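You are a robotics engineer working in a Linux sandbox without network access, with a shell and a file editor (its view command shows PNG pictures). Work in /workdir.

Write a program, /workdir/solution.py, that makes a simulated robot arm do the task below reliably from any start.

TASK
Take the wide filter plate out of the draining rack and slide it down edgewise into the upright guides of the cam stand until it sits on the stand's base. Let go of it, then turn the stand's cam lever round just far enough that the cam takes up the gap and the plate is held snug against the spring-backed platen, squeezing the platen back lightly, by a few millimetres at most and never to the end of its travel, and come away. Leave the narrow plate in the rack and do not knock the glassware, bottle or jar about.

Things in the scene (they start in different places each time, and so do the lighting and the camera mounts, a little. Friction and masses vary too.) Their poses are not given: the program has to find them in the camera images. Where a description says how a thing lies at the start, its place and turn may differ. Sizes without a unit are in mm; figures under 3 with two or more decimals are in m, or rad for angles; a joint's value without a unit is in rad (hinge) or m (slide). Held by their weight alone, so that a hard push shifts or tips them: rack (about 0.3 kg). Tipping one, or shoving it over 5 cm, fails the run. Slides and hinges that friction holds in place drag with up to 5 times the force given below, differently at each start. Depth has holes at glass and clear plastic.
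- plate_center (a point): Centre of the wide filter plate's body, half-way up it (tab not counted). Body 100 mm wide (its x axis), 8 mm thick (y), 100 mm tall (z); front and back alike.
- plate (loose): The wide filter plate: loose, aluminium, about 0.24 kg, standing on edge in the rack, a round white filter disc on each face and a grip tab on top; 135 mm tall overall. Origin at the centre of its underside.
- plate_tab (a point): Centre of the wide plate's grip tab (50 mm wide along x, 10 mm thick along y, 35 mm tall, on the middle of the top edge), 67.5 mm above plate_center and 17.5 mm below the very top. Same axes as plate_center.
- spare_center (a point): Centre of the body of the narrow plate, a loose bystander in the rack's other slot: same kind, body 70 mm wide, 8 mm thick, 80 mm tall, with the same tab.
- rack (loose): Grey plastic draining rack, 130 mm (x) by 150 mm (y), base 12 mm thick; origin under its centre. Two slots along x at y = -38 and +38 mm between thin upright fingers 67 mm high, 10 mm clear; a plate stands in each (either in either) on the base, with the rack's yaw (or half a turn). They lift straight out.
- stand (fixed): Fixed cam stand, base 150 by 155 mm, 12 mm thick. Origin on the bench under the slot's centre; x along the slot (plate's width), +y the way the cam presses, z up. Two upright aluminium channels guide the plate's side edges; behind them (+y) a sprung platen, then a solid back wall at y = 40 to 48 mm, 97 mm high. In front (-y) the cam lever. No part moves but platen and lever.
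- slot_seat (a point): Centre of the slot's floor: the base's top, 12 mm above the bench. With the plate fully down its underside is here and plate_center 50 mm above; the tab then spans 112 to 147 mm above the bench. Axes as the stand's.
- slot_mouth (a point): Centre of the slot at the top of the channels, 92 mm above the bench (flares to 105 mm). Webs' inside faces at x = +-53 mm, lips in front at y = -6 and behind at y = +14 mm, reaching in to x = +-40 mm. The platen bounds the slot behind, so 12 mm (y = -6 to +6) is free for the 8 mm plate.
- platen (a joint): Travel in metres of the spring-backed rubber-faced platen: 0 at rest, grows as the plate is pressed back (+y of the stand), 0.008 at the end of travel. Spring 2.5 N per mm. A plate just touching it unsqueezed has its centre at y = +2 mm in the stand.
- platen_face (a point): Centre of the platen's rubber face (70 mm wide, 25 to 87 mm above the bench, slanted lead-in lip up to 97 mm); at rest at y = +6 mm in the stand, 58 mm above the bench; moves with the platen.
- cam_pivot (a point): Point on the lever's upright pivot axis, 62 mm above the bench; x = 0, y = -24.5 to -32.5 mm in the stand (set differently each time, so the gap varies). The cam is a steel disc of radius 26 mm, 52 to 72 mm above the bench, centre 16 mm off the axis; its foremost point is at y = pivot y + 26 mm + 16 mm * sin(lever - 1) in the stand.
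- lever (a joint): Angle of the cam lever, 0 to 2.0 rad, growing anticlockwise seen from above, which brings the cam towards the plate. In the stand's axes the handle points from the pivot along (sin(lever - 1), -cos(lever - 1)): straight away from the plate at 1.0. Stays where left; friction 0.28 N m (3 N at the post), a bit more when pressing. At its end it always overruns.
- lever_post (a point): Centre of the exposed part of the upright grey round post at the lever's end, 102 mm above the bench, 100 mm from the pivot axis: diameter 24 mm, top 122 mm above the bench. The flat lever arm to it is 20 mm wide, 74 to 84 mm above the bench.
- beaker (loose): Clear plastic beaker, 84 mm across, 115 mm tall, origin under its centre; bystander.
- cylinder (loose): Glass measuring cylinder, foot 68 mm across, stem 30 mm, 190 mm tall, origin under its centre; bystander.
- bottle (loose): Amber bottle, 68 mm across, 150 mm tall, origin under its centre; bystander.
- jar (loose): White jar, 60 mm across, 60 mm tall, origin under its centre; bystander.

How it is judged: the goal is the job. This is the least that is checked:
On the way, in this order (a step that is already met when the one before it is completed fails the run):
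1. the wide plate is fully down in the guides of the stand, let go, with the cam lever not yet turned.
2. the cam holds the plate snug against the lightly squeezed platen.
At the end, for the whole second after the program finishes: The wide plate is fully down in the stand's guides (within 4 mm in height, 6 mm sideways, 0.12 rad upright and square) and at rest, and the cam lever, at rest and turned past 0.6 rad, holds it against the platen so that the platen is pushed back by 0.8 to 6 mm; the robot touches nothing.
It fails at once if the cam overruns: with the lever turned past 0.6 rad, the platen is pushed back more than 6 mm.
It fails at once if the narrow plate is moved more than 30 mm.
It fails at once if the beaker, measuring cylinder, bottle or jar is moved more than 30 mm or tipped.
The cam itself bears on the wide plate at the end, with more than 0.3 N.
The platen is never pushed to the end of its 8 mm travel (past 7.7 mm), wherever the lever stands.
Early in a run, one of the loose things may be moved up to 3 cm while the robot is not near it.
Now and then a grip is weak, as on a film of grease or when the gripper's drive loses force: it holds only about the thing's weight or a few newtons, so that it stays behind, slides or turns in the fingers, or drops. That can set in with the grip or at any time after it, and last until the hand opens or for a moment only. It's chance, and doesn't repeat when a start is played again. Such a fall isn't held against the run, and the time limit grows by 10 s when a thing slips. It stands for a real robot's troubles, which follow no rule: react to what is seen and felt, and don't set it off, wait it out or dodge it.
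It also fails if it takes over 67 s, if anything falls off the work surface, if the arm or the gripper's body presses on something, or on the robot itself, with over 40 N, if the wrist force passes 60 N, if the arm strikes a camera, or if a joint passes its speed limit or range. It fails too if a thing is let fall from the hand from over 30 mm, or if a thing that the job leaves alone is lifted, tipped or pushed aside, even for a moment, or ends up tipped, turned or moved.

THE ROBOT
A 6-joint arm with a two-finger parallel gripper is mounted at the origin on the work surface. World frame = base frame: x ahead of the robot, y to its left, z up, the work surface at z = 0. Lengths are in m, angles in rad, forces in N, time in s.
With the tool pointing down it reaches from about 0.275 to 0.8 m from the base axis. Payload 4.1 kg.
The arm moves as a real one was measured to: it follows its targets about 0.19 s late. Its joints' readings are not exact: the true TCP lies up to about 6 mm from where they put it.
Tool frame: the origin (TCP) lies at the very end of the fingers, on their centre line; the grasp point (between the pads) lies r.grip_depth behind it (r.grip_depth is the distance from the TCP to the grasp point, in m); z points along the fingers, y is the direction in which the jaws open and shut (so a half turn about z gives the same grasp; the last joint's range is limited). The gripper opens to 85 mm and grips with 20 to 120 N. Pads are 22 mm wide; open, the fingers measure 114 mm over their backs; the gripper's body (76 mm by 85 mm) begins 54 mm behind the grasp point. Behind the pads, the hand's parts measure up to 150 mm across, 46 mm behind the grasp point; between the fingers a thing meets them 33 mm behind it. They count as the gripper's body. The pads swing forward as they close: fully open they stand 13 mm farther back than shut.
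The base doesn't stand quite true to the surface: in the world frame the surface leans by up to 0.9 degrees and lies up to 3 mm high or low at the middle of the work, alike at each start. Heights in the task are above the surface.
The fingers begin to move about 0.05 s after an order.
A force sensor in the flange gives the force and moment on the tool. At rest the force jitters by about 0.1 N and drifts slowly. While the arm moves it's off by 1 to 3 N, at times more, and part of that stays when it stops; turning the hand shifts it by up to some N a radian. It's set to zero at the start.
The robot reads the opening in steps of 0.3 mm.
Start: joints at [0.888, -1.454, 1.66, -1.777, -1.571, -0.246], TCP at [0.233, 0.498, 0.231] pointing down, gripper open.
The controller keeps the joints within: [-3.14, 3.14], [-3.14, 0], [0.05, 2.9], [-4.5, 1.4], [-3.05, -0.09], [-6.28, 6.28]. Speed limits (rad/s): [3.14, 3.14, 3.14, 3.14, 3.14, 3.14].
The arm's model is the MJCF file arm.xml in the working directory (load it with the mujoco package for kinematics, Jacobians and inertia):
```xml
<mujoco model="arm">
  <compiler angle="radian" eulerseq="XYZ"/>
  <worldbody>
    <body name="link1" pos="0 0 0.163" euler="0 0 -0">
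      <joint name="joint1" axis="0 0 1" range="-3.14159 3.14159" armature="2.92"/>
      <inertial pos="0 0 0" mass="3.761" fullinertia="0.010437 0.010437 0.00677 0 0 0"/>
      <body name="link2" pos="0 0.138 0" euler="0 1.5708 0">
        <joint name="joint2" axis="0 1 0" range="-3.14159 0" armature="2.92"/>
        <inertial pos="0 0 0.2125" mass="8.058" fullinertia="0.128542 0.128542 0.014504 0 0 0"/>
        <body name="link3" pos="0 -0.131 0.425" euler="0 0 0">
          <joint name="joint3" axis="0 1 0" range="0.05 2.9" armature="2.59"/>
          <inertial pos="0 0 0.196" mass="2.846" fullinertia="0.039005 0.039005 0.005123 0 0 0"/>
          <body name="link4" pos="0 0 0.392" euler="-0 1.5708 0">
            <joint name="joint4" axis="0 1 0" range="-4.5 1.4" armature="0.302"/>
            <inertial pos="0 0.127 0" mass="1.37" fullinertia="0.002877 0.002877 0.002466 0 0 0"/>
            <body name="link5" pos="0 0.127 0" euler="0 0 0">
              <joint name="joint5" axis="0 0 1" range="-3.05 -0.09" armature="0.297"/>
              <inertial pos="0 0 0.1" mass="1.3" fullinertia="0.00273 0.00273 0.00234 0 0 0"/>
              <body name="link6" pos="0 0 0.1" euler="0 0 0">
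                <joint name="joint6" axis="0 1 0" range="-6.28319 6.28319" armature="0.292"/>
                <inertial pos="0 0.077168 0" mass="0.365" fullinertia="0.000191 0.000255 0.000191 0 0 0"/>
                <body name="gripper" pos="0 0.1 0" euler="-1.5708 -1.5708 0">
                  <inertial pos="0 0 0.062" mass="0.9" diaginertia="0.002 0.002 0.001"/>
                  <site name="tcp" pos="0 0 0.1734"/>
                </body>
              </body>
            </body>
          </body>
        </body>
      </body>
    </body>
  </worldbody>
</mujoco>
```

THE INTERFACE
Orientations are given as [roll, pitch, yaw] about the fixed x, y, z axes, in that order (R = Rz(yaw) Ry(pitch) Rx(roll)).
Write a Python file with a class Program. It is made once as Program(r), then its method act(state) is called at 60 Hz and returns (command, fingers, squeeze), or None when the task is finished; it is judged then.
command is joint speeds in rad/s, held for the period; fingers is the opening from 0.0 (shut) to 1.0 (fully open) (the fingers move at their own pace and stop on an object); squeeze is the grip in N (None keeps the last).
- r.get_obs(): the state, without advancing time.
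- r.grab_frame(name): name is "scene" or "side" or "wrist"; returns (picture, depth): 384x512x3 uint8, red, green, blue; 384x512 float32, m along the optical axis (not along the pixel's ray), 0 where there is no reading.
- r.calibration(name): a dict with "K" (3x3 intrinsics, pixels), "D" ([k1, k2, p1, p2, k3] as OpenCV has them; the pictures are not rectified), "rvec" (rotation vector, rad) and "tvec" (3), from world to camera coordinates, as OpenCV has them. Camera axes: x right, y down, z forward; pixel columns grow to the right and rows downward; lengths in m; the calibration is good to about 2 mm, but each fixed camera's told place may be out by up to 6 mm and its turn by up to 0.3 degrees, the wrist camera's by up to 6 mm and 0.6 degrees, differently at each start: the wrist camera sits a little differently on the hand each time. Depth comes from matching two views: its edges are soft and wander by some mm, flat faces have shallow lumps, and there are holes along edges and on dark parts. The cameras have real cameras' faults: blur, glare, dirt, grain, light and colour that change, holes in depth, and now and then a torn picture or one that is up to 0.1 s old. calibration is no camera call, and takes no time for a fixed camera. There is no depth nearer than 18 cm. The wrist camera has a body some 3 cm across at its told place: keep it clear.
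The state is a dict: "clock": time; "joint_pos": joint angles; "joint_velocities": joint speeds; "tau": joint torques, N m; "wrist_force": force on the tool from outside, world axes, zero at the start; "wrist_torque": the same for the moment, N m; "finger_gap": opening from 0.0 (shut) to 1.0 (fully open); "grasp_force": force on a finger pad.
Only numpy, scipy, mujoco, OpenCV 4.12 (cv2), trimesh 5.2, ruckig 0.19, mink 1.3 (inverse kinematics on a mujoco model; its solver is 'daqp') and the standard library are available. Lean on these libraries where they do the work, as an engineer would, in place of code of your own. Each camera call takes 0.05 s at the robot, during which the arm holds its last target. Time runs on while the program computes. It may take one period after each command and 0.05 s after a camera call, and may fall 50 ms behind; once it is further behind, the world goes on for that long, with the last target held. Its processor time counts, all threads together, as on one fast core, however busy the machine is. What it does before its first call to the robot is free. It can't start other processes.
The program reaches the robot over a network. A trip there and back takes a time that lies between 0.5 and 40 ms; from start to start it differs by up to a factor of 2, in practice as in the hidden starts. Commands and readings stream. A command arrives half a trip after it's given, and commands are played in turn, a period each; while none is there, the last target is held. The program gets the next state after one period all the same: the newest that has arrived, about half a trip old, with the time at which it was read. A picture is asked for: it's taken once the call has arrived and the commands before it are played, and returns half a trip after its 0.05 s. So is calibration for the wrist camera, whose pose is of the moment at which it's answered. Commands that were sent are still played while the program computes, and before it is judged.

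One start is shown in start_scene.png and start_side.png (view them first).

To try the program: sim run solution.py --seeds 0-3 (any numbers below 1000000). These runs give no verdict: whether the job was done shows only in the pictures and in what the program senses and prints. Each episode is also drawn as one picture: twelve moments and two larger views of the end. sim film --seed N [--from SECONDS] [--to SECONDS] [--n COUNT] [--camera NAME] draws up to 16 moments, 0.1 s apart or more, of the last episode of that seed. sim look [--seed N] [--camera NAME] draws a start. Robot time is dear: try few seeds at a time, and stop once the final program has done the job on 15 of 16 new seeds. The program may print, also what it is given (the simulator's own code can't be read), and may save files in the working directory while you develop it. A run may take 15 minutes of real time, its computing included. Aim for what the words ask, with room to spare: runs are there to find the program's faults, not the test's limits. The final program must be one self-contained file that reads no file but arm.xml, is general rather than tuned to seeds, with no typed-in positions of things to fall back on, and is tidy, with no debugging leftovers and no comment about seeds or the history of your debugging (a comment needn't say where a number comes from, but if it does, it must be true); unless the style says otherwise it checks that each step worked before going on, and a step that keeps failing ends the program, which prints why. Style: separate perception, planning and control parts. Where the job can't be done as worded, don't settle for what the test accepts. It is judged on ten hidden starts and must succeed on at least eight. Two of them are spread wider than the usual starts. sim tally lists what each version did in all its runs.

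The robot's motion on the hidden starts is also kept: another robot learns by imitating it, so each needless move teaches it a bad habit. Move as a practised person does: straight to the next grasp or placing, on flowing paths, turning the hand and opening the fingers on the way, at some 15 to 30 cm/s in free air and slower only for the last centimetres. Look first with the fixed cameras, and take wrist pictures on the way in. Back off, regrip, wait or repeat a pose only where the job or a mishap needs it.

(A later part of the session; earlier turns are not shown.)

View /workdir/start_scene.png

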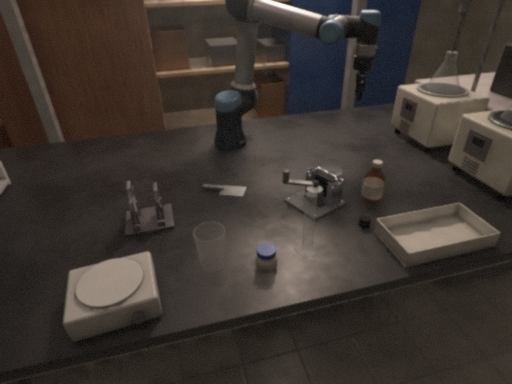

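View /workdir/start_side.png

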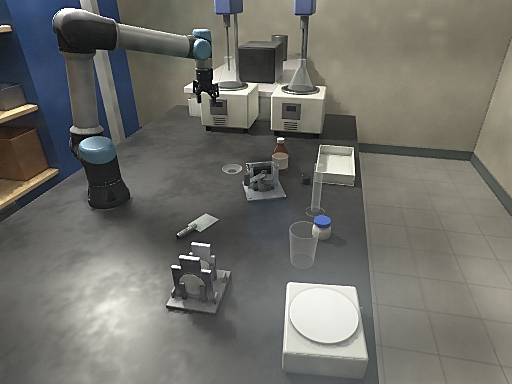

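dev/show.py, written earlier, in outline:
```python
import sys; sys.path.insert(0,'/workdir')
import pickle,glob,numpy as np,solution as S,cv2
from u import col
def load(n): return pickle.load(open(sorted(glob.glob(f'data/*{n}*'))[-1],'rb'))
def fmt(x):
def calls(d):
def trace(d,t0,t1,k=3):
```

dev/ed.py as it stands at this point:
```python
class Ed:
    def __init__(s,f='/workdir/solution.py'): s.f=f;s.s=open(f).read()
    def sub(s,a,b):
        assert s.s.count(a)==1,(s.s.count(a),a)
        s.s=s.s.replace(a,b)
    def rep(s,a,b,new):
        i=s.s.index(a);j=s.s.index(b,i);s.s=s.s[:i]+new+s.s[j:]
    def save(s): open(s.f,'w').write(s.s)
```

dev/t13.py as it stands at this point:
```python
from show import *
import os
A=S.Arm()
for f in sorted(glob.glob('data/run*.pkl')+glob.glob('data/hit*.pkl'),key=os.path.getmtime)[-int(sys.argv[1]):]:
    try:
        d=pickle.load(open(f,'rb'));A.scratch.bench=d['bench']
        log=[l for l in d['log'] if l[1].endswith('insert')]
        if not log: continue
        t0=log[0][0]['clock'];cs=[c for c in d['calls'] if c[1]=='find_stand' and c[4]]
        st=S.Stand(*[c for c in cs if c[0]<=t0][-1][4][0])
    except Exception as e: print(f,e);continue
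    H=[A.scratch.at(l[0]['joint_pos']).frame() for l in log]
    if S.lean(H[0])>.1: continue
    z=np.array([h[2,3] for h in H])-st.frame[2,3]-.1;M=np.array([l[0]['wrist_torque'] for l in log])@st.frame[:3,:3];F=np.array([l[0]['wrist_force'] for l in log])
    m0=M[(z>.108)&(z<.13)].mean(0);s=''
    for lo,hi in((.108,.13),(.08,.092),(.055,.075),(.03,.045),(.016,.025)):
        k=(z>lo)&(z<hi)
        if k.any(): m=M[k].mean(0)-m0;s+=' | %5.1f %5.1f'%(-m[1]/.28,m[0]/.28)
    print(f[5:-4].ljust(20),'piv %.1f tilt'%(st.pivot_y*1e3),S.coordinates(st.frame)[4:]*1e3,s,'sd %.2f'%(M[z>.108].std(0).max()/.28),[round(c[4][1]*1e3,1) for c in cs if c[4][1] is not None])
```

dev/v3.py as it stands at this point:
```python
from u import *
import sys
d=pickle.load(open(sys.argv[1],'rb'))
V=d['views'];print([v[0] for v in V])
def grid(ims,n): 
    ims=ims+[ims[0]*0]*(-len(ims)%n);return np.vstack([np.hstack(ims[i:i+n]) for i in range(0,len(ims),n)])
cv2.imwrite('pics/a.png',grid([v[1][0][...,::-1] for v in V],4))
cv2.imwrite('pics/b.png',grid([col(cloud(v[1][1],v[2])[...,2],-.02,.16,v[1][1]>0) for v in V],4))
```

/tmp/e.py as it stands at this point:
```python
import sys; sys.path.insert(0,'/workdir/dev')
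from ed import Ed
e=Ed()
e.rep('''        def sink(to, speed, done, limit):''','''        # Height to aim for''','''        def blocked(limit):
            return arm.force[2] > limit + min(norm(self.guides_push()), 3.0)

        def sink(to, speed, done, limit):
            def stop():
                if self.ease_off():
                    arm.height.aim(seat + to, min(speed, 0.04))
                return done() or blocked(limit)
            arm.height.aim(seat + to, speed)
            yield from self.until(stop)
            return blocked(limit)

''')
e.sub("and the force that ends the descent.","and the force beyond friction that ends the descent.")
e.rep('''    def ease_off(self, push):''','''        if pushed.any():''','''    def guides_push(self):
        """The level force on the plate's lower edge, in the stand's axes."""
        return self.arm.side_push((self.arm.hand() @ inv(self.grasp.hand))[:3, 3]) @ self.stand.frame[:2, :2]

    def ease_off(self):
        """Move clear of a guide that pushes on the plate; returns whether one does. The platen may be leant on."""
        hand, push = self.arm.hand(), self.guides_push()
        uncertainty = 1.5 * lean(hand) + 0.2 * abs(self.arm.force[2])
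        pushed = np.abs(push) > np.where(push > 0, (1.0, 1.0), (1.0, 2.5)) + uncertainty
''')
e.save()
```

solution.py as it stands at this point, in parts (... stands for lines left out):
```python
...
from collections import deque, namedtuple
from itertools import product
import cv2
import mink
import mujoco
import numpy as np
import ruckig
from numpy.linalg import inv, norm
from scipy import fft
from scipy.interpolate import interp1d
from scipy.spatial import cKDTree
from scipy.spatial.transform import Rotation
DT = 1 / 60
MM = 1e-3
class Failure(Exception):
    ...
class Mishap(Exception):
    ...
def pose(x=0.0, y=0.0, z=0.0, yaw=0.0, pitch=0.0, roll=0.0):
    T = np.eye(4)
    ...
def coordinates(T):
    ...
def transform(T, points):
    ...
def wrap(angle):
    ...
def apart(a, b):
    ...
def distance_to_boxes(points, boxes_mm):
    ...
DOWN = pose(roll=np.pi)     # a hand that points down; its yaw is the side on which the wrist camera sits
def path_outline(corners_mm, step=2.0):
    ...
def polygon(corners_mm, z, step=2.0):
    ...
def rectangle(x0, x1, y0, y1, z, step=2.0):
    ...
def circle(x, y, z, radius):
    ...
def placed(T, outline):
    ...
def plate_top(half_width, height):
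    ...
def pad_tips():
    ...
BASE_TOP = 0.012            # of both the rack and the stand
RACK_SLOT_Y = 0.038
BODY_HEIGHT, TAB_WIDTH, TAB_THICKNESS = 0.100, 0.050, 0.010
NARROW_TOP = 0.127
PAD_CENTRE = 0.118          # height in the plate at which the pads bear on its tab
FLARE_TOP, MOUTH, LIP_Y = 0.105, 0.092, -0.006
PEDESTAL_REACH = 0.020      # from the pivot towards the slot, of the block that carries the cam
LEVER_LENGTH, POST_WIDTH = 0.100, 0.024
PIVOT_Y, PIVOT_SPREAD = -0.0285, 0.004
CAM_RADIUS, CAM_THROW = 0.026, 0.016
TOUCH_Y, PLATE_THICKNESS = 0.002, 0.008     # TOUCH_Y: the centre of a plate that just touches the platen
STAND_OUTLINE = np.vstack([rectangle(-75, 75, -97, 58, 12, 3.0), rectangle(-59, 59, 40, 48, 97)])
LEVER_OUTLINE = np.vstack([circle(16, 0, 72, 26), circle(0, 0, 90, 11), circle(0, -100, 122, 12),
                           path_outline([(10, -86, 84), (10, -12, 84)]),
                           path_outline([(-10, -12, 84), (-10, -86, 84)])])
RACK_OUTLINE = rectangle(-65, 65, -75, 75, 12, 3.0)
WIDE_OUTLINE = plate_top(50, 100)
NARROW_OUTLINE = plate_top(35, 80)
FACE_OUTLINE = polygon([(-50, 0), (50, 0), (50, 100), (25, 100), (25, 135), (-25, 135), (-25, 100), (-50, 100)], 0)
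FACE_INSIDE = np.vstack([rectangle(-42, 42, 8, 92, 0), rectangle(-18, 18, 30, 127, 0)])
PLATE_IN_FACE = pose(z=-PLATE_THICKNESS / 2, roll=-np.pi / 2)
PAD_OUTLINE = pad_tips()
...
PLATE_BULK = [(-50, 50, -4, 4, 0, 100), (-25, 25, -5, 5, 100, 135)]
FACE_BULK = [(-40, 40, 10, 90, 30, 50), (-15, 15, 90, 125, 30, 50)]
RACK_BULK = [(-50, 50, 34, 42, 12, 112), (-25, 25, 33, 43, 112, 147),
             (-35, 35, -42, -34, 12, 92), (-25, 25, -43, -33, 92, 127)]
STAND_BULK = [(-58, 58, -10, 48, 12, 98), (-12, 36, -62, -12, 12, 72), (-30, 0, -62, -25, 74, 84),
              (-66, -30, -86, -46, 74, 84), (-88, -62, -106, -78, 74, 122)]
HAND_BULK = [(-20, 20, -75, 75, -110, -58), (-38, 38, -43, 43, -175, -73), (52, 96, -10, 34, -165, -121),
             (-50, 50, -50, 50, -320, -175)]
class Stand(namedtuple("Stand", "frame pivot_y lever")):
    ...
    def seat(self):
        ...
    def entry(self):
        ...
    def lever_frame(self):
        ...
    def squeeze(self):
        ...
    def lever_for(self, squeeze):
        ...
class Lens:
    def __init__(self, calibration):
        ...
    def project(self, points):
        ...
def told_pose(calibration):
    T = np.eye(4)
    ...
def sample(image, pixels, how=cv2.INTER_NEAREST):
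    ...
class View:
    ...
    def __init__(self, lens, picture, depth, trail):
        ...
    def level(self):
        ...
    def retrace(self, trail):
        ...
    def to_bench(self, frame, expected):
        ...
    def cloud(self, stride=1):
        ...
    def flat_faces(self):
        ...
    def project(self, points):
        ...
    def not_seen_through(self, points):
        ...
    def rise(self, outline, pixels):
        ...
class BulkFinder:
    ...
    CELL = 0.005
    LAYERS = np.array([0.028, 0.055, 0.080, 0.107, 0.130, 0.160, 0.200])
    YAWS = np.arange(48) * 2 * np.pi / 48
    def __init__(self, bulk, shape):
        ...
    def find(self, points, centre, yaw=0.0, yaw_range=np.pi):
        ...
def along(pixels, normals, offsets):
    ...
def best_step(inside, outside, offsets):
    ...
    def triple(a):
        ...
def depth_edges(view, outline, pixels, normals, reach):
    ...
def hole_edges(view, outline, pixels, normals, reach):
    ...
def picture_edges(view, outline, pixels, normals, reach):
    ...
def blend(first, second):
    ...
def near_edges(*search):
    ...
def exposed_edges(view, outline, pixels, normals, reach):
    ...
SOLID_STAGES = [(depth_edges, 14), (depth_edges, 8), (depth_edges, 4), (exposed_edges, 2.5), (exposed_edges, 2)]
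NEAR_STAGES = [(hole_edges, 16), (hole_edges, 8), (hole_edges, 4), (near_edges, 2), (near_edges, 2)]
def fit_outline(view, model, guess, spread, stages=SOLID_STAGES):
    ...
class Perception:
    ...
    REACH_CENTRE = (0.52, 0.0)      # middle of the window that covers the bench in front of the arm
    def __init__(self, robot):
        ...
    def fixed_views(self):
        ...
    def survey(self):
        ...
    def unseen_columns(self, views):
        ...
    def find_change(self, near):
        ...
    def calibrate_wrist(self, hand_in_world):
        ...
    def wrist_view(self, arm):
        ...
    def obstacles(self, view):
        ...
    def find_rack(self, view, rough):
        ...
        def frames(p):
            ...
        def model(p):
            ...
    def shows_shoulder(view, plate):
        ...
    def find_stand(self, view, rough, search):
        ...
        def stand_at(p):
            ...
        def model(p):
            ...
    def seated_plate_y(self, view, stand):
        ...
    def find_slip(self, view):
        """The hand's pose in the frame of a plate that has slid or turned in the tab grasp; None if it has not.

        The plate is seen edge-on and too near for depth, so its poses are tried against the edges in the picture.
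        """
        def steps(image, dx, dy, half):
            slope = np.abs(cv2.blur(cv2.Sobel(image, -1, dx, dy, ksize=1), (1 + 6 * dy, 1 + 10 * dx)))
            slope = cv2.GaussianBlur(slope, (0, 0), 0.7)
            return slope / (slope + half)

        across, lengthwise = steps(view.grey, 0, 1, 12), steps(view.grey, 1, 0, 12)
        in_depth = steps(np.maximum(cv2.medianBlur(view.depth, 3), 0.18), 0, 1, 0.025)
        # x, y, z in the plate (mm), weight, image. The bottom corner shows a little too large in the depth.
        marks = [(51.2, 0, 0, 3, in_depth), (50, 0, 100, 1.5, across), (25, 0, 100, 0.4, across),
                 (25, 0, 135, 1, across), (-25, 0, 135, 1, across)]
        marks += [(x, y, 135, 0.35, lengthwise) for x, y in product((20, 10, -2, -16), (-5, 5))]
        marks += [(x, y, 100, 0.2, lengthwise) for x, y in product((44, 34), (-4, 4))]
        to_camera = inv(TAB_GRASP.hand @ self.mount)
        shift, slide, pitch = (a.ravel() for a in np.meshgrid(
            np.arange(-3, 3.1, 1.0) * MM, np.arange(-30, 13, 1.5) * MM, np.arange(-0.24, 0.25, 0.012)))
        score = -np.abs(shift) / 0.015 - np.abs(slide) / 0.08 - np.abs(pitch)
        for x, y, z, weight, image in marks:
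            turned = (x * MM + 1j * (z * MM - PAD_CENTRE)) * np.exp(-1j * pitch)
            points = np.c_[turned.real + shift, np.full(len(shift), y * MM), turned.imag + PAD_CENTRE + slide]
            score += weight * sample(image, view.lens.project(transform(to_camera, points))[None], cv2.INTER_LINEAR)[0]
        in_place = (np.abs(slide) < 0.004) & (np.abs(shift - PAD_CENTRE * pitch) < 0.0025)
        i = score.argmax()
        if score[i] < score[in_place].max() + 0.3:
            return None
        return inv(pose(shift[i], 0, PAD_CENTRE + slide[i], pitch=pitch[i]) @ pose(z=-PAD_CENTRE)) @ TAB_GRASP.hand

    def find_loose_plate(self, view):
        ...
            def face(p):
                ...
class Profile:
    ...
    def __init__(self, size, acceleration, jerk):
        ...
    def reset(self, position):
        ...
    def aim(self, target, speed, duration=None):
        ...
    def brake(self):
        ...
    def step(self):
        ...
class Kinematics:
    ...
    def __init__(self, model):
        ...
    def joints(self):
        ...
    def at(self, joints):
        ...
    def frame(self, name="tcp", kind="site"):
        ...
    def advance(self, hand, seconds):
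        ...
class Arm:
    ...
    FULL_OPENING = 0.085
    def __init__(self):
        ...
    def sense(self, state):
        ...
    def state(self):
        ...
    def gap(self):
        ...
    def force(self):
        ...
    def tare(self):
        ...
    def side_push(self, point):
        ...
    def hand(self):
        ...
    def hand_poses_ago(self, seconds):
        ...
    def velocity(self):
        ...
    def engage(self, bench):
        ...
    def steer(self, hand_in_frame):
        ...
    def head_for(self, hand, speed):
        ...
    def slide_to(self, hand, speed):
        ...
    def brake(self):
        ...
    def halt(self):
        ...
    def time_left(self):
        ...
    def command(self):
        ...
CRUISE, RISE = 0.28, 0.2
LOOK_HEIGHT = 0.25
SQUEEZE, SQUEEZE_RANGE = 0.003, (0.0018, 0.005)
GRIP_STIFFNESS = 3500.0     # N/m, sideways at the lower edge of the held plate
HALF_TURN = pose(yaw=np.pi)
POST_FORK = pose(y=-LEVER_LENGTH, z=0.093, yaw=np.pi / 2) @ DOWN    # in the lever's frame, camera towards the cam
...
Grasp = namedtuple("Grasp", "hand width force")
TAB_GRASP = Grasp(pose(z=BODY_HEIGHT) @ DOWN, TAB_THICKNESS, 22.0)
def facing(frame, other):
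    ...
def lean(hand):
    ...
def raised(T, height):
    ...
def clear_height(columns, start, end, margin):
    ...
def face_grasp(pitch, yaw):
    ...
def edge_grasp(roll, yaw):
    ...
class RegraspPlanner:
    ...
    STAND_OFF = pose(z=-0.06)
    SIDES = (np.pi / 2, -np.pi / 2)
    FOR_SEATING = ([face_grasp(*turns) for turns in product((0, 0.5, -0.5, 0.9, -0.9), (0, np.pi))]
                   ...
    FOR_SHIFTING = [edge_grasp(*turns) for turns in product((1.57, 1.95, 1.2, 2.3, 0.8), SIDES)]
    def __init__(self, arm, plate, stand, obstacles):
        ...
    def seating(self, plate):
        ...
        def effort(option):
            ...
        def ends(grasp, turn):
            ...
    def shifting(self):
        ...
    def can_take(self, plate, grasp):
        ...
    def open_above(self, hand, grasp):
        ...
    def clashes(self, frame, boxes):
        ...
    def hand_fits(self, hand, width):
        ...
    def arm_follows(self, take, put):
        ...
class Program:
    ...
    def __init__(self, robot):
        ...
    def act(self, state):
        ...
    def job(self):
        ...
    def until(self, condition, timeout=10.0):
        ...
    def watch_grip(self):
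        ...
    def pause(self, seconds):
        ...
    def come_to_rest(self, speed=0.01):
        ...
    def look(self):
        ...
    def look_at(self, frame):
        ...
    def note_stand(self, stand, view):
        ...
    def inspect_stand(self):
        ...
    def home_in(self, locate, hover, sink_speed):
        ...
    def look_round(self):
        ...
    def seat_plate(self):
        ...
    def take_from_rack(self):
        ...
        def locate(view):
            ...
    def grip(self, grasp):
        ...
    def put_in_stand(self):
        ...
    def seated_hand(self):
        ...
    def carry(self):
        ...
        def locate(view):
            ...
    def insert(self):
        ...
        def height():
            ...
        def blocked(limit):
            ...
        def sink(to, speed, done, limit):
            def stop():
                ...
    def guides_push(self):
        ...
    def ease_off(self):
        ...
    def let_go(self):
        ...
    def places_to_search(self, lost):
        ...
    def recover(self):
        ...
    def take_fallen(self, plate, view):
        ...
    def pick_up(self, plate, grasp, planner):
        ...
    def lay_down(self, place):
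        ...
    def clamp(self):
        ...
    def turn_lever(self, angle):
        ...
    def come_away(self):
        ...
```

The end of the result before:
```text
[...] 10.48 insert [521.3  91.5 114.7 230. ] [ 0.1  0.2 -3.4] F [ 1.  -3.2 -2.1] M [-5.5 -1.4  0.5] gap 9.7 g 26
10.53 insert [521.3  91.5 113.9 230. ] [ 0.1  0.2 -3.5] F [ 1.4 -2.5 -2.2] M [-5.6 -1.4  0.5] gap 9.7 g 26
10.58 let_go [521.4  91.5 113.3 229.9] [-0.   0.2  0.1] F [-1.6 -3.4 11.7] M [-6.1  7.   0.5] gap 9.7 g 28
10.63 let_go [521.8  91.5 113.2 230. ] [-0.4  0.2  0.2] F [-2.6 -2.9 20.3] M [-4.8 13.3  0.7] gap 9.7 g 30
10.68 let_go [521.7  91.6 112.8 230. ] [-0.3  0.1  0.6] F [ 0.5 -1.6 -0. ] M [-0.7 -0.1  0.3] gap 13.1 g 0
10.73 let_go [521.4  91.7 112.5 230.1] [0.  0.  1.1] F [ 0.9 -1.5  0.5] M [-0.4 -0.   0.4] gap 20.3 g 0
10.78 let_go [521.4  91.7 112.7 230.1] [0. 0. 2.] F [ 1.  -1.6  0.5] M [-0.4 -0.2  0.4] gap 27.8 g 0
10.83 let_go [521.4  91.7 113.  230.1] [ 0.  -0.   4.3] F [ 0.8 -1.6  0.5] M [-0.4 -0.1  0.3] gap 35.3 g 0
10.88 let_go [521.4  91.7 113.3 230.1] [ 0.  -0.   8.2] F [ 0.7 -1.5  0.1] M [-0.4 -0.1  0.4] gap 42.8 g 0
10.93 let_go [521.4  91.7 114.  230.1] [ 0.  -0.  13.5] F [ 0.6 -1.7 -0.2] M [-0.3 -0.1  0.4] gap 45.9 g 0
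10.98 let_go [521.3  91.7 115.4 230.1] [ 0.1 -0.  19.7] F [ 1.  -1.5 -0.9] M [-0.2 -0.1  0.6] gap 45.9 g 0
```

```bash
cd /workdir && cat dev/t8.py; cat > dev/slipset.py <<'E'
from show import *
import os
out=[]
for f in sorted(glob.glob('data/run*.pkl')+glob.glob('data/hit*.pkl')+glob.glob('data/part*.pkl'),key=os.path.getmtime):
    try:
        d=pickle.load(open(f,'rb'))
        if 'part' in f and glob.glob('data/[rh]*_'+f.split('_')[-1]): continue
        for i,(n,fr,a,b) in enumerate(d['frames']):
            if n=='wrist' and abs(a['finger_gap']*85-9.8)<.8 and a['grasp_force']>10:
                out.append((f[5:-4],a['clock'],d['cal']['wrist'],d['mount'],fr))
    except Exception as e: print(f,repr(e))
pickle.dump(out,open('dev/slipset.pkl','wb'));print(len(out))
E
python dev/slipset.py; cat > dev/t15.py <<'E'
from show import *
E=S.Perception.__new__(S.Perception);last=None
for nm,t,cal,mount,fr in pickle.load(open('dev/slipset.pkl','rb')):
    if nm!=last: L=S.Lens(cal);print('\n'+nm.ljust(20),end='')
    last=nm;E.mount=mount;o=E.find_slip(S.View(L,*fr,[mount]))
    print('-' if o is None else S.coordinates(o)[[0,2,4]]*1e3-(0,100,0),end=' ')
E
python dev/t15.py
```

```text
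from show import *
import os,time,re
src=open('solution.py').read().replace("        if score[i] < score[in_place]","        print('(%.0f %.0f %.0f) %.1f/%.1f'%(shift[i]*1e3,slide[i]*1e3,pitch[i]*1e3,score[i],score[in_place].max()),end='  ')\n        if score[i] < score[in_place]").replace("        return np.array([edges[0][i]","        print(edges[0][i],edges[1][j],volume[i,j]*1e5)\n        return np.array([edges[0][i]")
G={};exec(src,G);E=G['Perception'].__new__(G['Perception'])
for f in sorted(glob.glob('data/run_*')+glob.glob('data/part_*'),key=os.path.getmtime)[-int(sys.argv[1]):]:
    d=pickle.load(open(f,'rb'));L=G['Lens'](d['cal']['wrist']);E.mount=d['mount'];print(f[5:],end=' ');t=0
    for _,n,a,k,o,c in d['calls']:
        if n=='find_stand' and k['search'] and d['frames'][a[0][1]][2]['finger_gap']<.15:
            v=G['View'](L,*d['frames'][a[0][1]][1],a[0][2]);t=time.time();E.find_slip(v);t=time.time()-t
    print('%.3f'%t)
    if len(sys.argv)>2 and 'run' in f:
        vs=lambda i:[G['View'](G['Lens'](d['cal'][c]),*[x[1] for x in d['frames'] if x[0]==c][i],[S.told_pose(d['cal'][c])]).level() for c in('scene','side')]
        E.first_views=vs(0);E.fixed_views=lambda:vs(-1);E.find_change(np.array([.55,-.05]))
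72

run_671_44_11565    - - - - 
run_512_11_11569    - - - 
run_475_187_11570   - - 
run_655_90_11567    - - - 
run_497_264_13946   - - - 
run_678_19_13835    - - 
run_710_29_14058    - - 
run_690_134_14061   - - - 
run_539_132_21830   - - 
run_585_193_21829   - - 
run_587_131_24359   - - 
run_562_175_25960   - 
run_588_188_27224   - - 
run_627_270_28428   - - 
run_672_45_2453     [ -2.1   7.7 108. ] [ -1.2   9.1 132. ] [ -1.2   9.1 132. ] [ -1.3   9.1 144. ] [ -2.3   7.7 216. ] [ -2.5   7.8 144. ] [ -2.5   7.8 144. ] [ -2.5   7.8 144. ] [ -2.5   7.8 144. ] [ -2.    7.7 192. ] 
run_625_147_4189    [ -0.   19.5 -12. ] [-0.  19.5  0. ] 
run_666_43_5310     [ -2.4   6.2 120. ] [ -1.1   9.1 120. ] [ -1.3   7.6 120. ] 
run_519_42_6487     [  2.1  16.7 -96. ] [  1.4  13.6 -96. ] [  2.1  16.7 -96. ] 
run_637_84_7861     - - - 
run_516_229_19128   - - 
run_551_53_19129    - - 
hit_8824            - - 
run_517_88_9956     [ 2.7  5.9 24. ] - 
run_523_89_11027    - [ -2.8   3.2 120. ] - - [3. 6. 0.] [3. 6. 0.] - [  2.2   4.5 -12. ] [ -2.6   3.2 108. ] [ -0.1   3.  -60. ]
```

```bash
cd /workdir && cat > dev/t16.py <<'E'
from show import *
D=pickle.load(open('dev/slipset.pkl','rb'));ims=[];seen={}
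for nm,t,cal,mount,fr in D:
    seen[nm]=seen.get(nm,0)+1
    if not((seen[nm]==2 and nm[:7] in('run_671','run_497','run_539','run_625','run_666','run_519','run_551','hit_882')) or (nm[:7]=='run_523' and seen[nm] in(2,5,9))): continue
    L=S.Lens(cal);T=S.inv(S.TAB_GRASP.hand@mount)
    c=L.project(S.transform(T,np.array([[0,0,.1]])))[0].astype(int)
    x0,y0=c[0]-28,c[1]-140;k=3
    a=cv2.resize(fr[0][y0:y0+220,x0:x0+56,::-1],None,fx=k,fy=k,interpolation=cv2.INTER_CUBIC);b=cv2.resize(col(fr[1],.15,.45,fr[1]>0)[y0:y0+220,x0:x0+56],None,fx=k,fy=k,interpolation=cv2.INTER_NEAREST)
    for p in L.project(S.transform(T,np.array([(x,y,z) for x,z in((50,0),(50,100),(25,100),(25,135),(-25,135)) for y in(-4.5,4.5)])*1e-3)):
        for im in(a,b): cv2.circle(im,tuple(((p-(x0,y0)+.5)*k).astype(int)),2,(0,0,255),-1)
    cv2.putText(a,nm[:7],(2,12),0,.45,(0,255,0));ims.append(np.vstack([a,b]))
cv2.imwrite('pics/a.png',np.hstack(ims))
E
python dev/t16.py
```

View /workdir/pics/a.png

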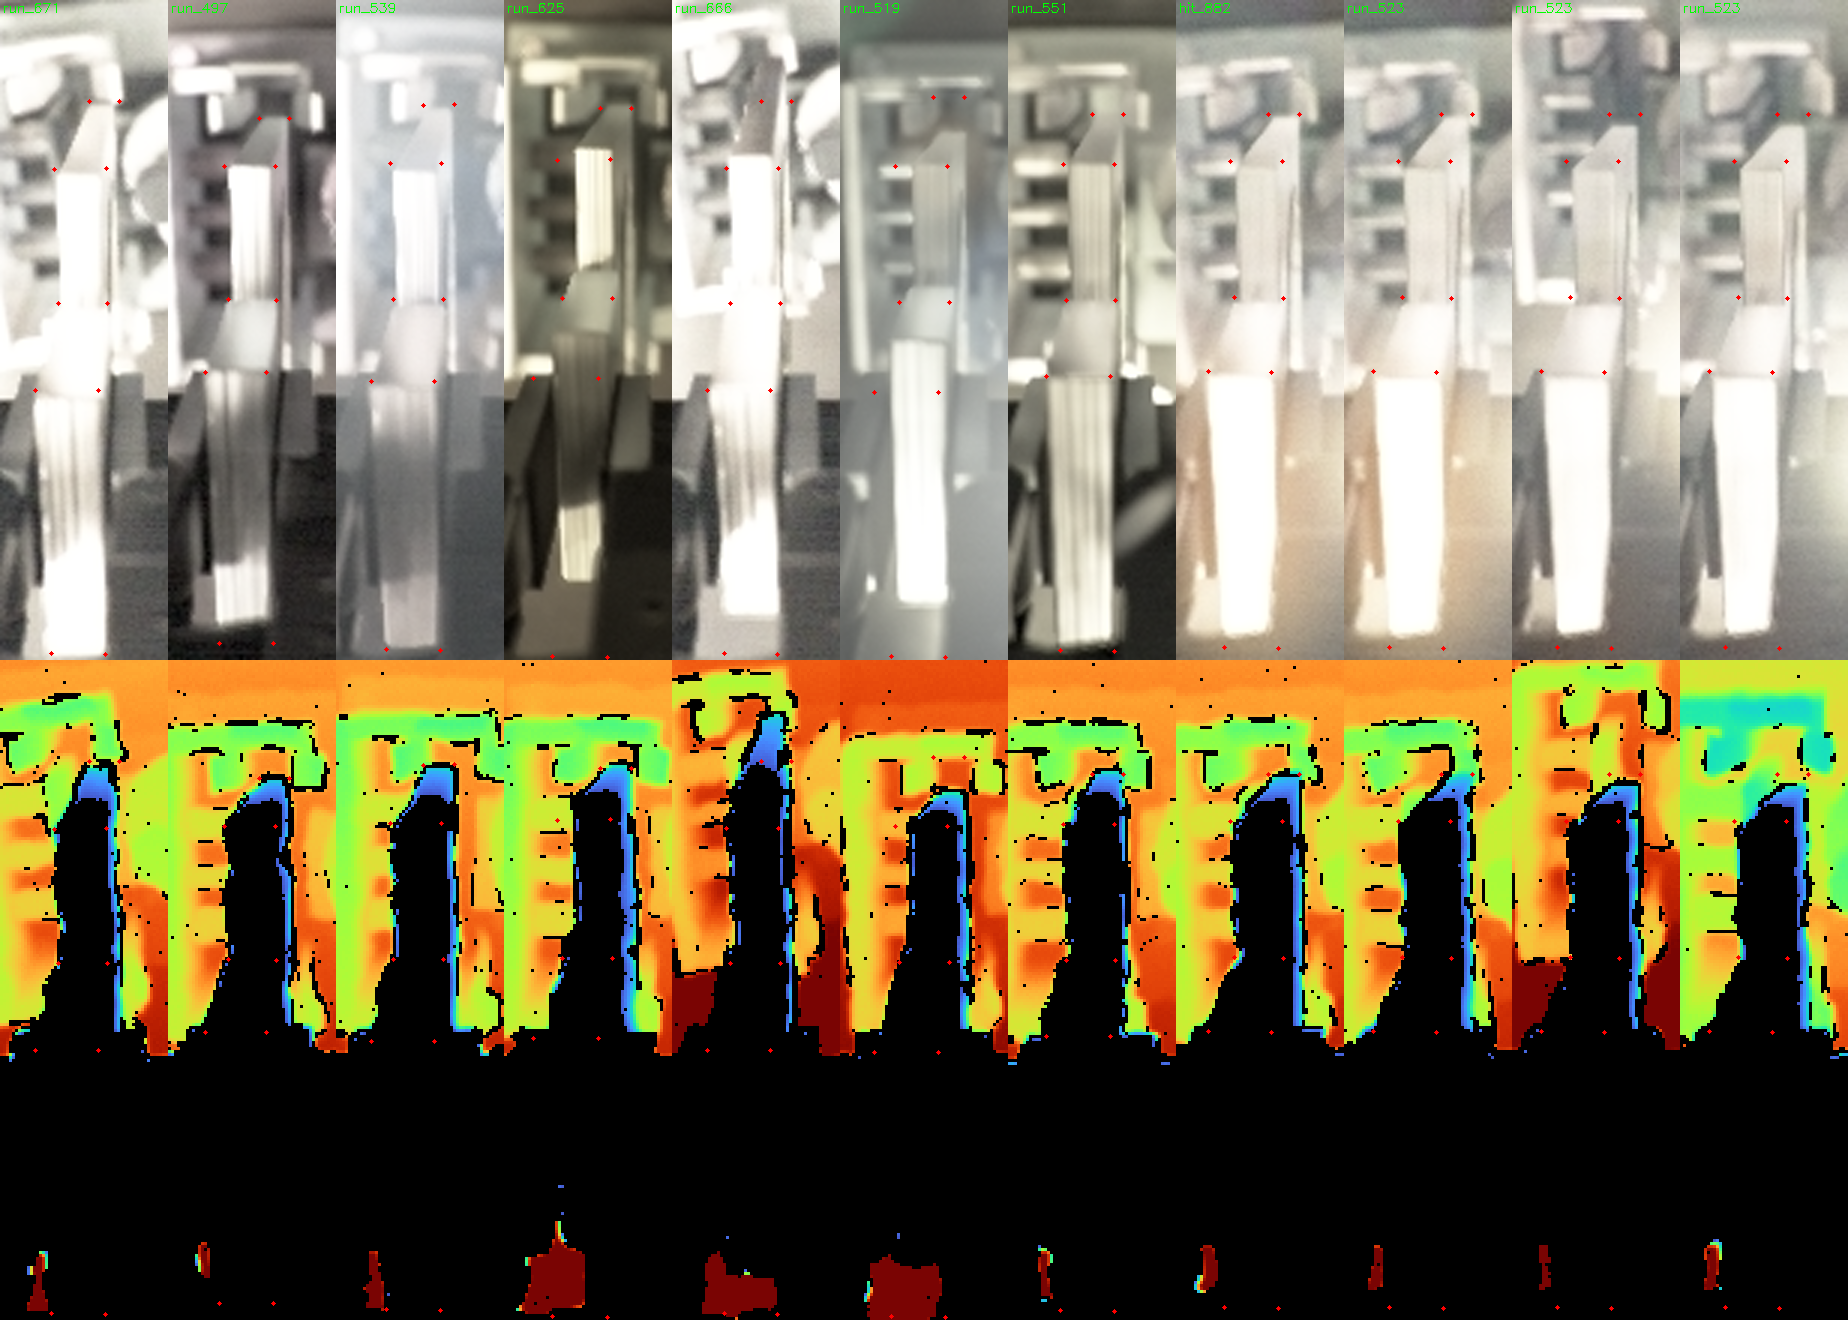

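```bash
cd /workdir && cat > /tmp/e.py <<'E'
import sys; sys.path.insert(0,'/workdir/dev')
from ed import Ed
e=Ed()
e.rep('''        score = -np.abs(shift) / 0.015''','''        in_place = (np.abs(slide)''','''
        def read(image, x, y, z):
            """The image's value at a point of the plate, and that point's depth, for each pose tried."""
            turned = (x * MM + 1j * (z * MM - PAD_CENTRE)) * np.exp(-1j * pitch)
            points = transform(to_camera, np.c_[turned.real + shift, np.full(len(shift), y * MM),
                                                turned.imag + PAD_CENTRE + slide])
            return sample(image, view.lens.project(points)[None], cv2.INTER_LINEAR)[0], points[:, 2]

        score = -np.abs(shift) / 0.015 - np.abs(slide) / 0.08 - np.abs(pitch) / 0.4
        score += sum(weight * read(image, x, y, z)[0] for x, y, z, weight, image in marks)
        nearest = cv2.erode(cv2.medianBlur(view.depth, 3), np.ones((1, 5), np.uint8))
        for z in (4, 20, 40):
            seen, expected = read(nearest, 48, 0, z)
            score -= np.clip((seen - expected) / 0.015 - 0.5, 0, 1)     # the plate cannot be seen through
''')
e.save()
E
python /tmp/e.py; cat > dev/t15.py <<'E'
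from show import *
src=open('solution.py').read().replace("        if score[i] < score[in_place]","        print('(%.0f %.0f %.0f) %.1f'%(shift[i]*1e3,slide[i]*1e3,pitch[i]*1e3,score[i]-score[in_place].max()),end='  ')\n        if score[i] < score[in_place]")
G={};exec(src,G);E=G['Perception'].__new__(G['Perception']);last=None
import time
for nm,t,cal,mount,fr in pickle.load(open('dev/slipset.pkl','rb')):
    if nm!=last: L=S.Lens(cal);print('\n'+nm.ljust(20),end='')
    last=nm;E.mount=mount;t=time.process_time();o=E.find_slip(S.View(L,*fr,[mount]));t=time.process_time()-t
print(t)
E
python dev/t15.py
```

```text

run_671_44_11565    (0 2 12) 0.0  (-1 0 0) 0.0  (-1 0 12) 0.0  (-1 0 12) 0.0  
run_512_11_11569    (0 -5 0) 0.2  (0 -5 -12) 0.1  (0 -5 -12) 0.1  
run_475_187_11570   (0 -2 12) 0.0  (0 -3 0) 0.0  
run_655_90_11567    (0 -2 0) 0.0  (0 0 0) 0.0  (0 -2 0) 0.0  
run_497_264_13946   (0 -3 0) 0.0  (0 -3 0) 0.0  (-1 -6 0) 0.1  
run_678_19_13835    (-2 -6 0) 0.0  (-1 0 12) 0.0  
run_710_29_14058    (1 2 0) 0.0  (1 2 0) 0.0  
run_690_134_14061   (1 -2 12) 0.0  (0 -5 0) 0.1  (0 -5 0) 0.1  
run_539_132_21830   (-2 -2 -12) 0.0  (-2 -2 -12) 0.0  
run_585_193_21829   (0 0 0) 0.0  (-1 -3 0) 0.0  
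run_587_131_24359   (0 0 0) 0.0  (-1 -2 0) 0.0  
run_562_175_25960   (0 -2 0) 0.0  
run_588_188_27224   (-1 -2 0) 0.0  (-1 -2 0) 0.0  
run_627_270_28428   (-1 -2 0) 0.0  (-1 -2 0) 0.0  
run_672_45_2453     (1 -8 -108) 2.1  (1 -8 -120) 1.6  (0 -9 -132) 2.2  (0 -9 -144) 1.4  (1 -8 -132) 0.9  (1 -8 -144) 1.2  (1 -8 -144) 0.6  (1 -8 -144) 1.7  (1 -8 -144) 1.8  (0 -8 -192) 2.5  
run_625_147_4189    (0 -20 12) 1.0  (0 -20 0) 1.3  
run_666_43_5310     (1 -6 -120) 1.3  (0 -9 -120) 1.3  (0 -8 -120) 2.0  
run_519_42_6487     (-2 -16 96) 5.6  (-1 -14 96) 3.9  (-2 -16 96) 3.1  
run_637_84_7861     (0 -2 12) 0.0  (0 -3 0) 0.0  (0 -3 0) 0.0  
run_516_229_19128   (-2 -6 -12) 0.1  (-1 -3 0) 0.0  
run_551_53_19129    (0 0 -12) 0.0  (-1 -3 -12) 0.0  
hit_8824            (-2 -5 -12) 0.2  (-2 -5 -12) 0.0  
run_517_88_9956     (-3 -6 -24) 0.3  (-3 -6 -24) 0.2  
run_523_89_11027    (-2 -5 -12) 0.0  (2 -2 -24) 0.2  (-3 -6 -12) 0.1  (-2 -6 12) 0.2  (-3 -6 0) 0.3  (-3 -6 0) 0.3  (-3 -6 0) 0.0  (-3 -6 0) 0.4  (-3 -8 12) 0.7  (1 -3 60) 1.0  0.02845670399999989
```

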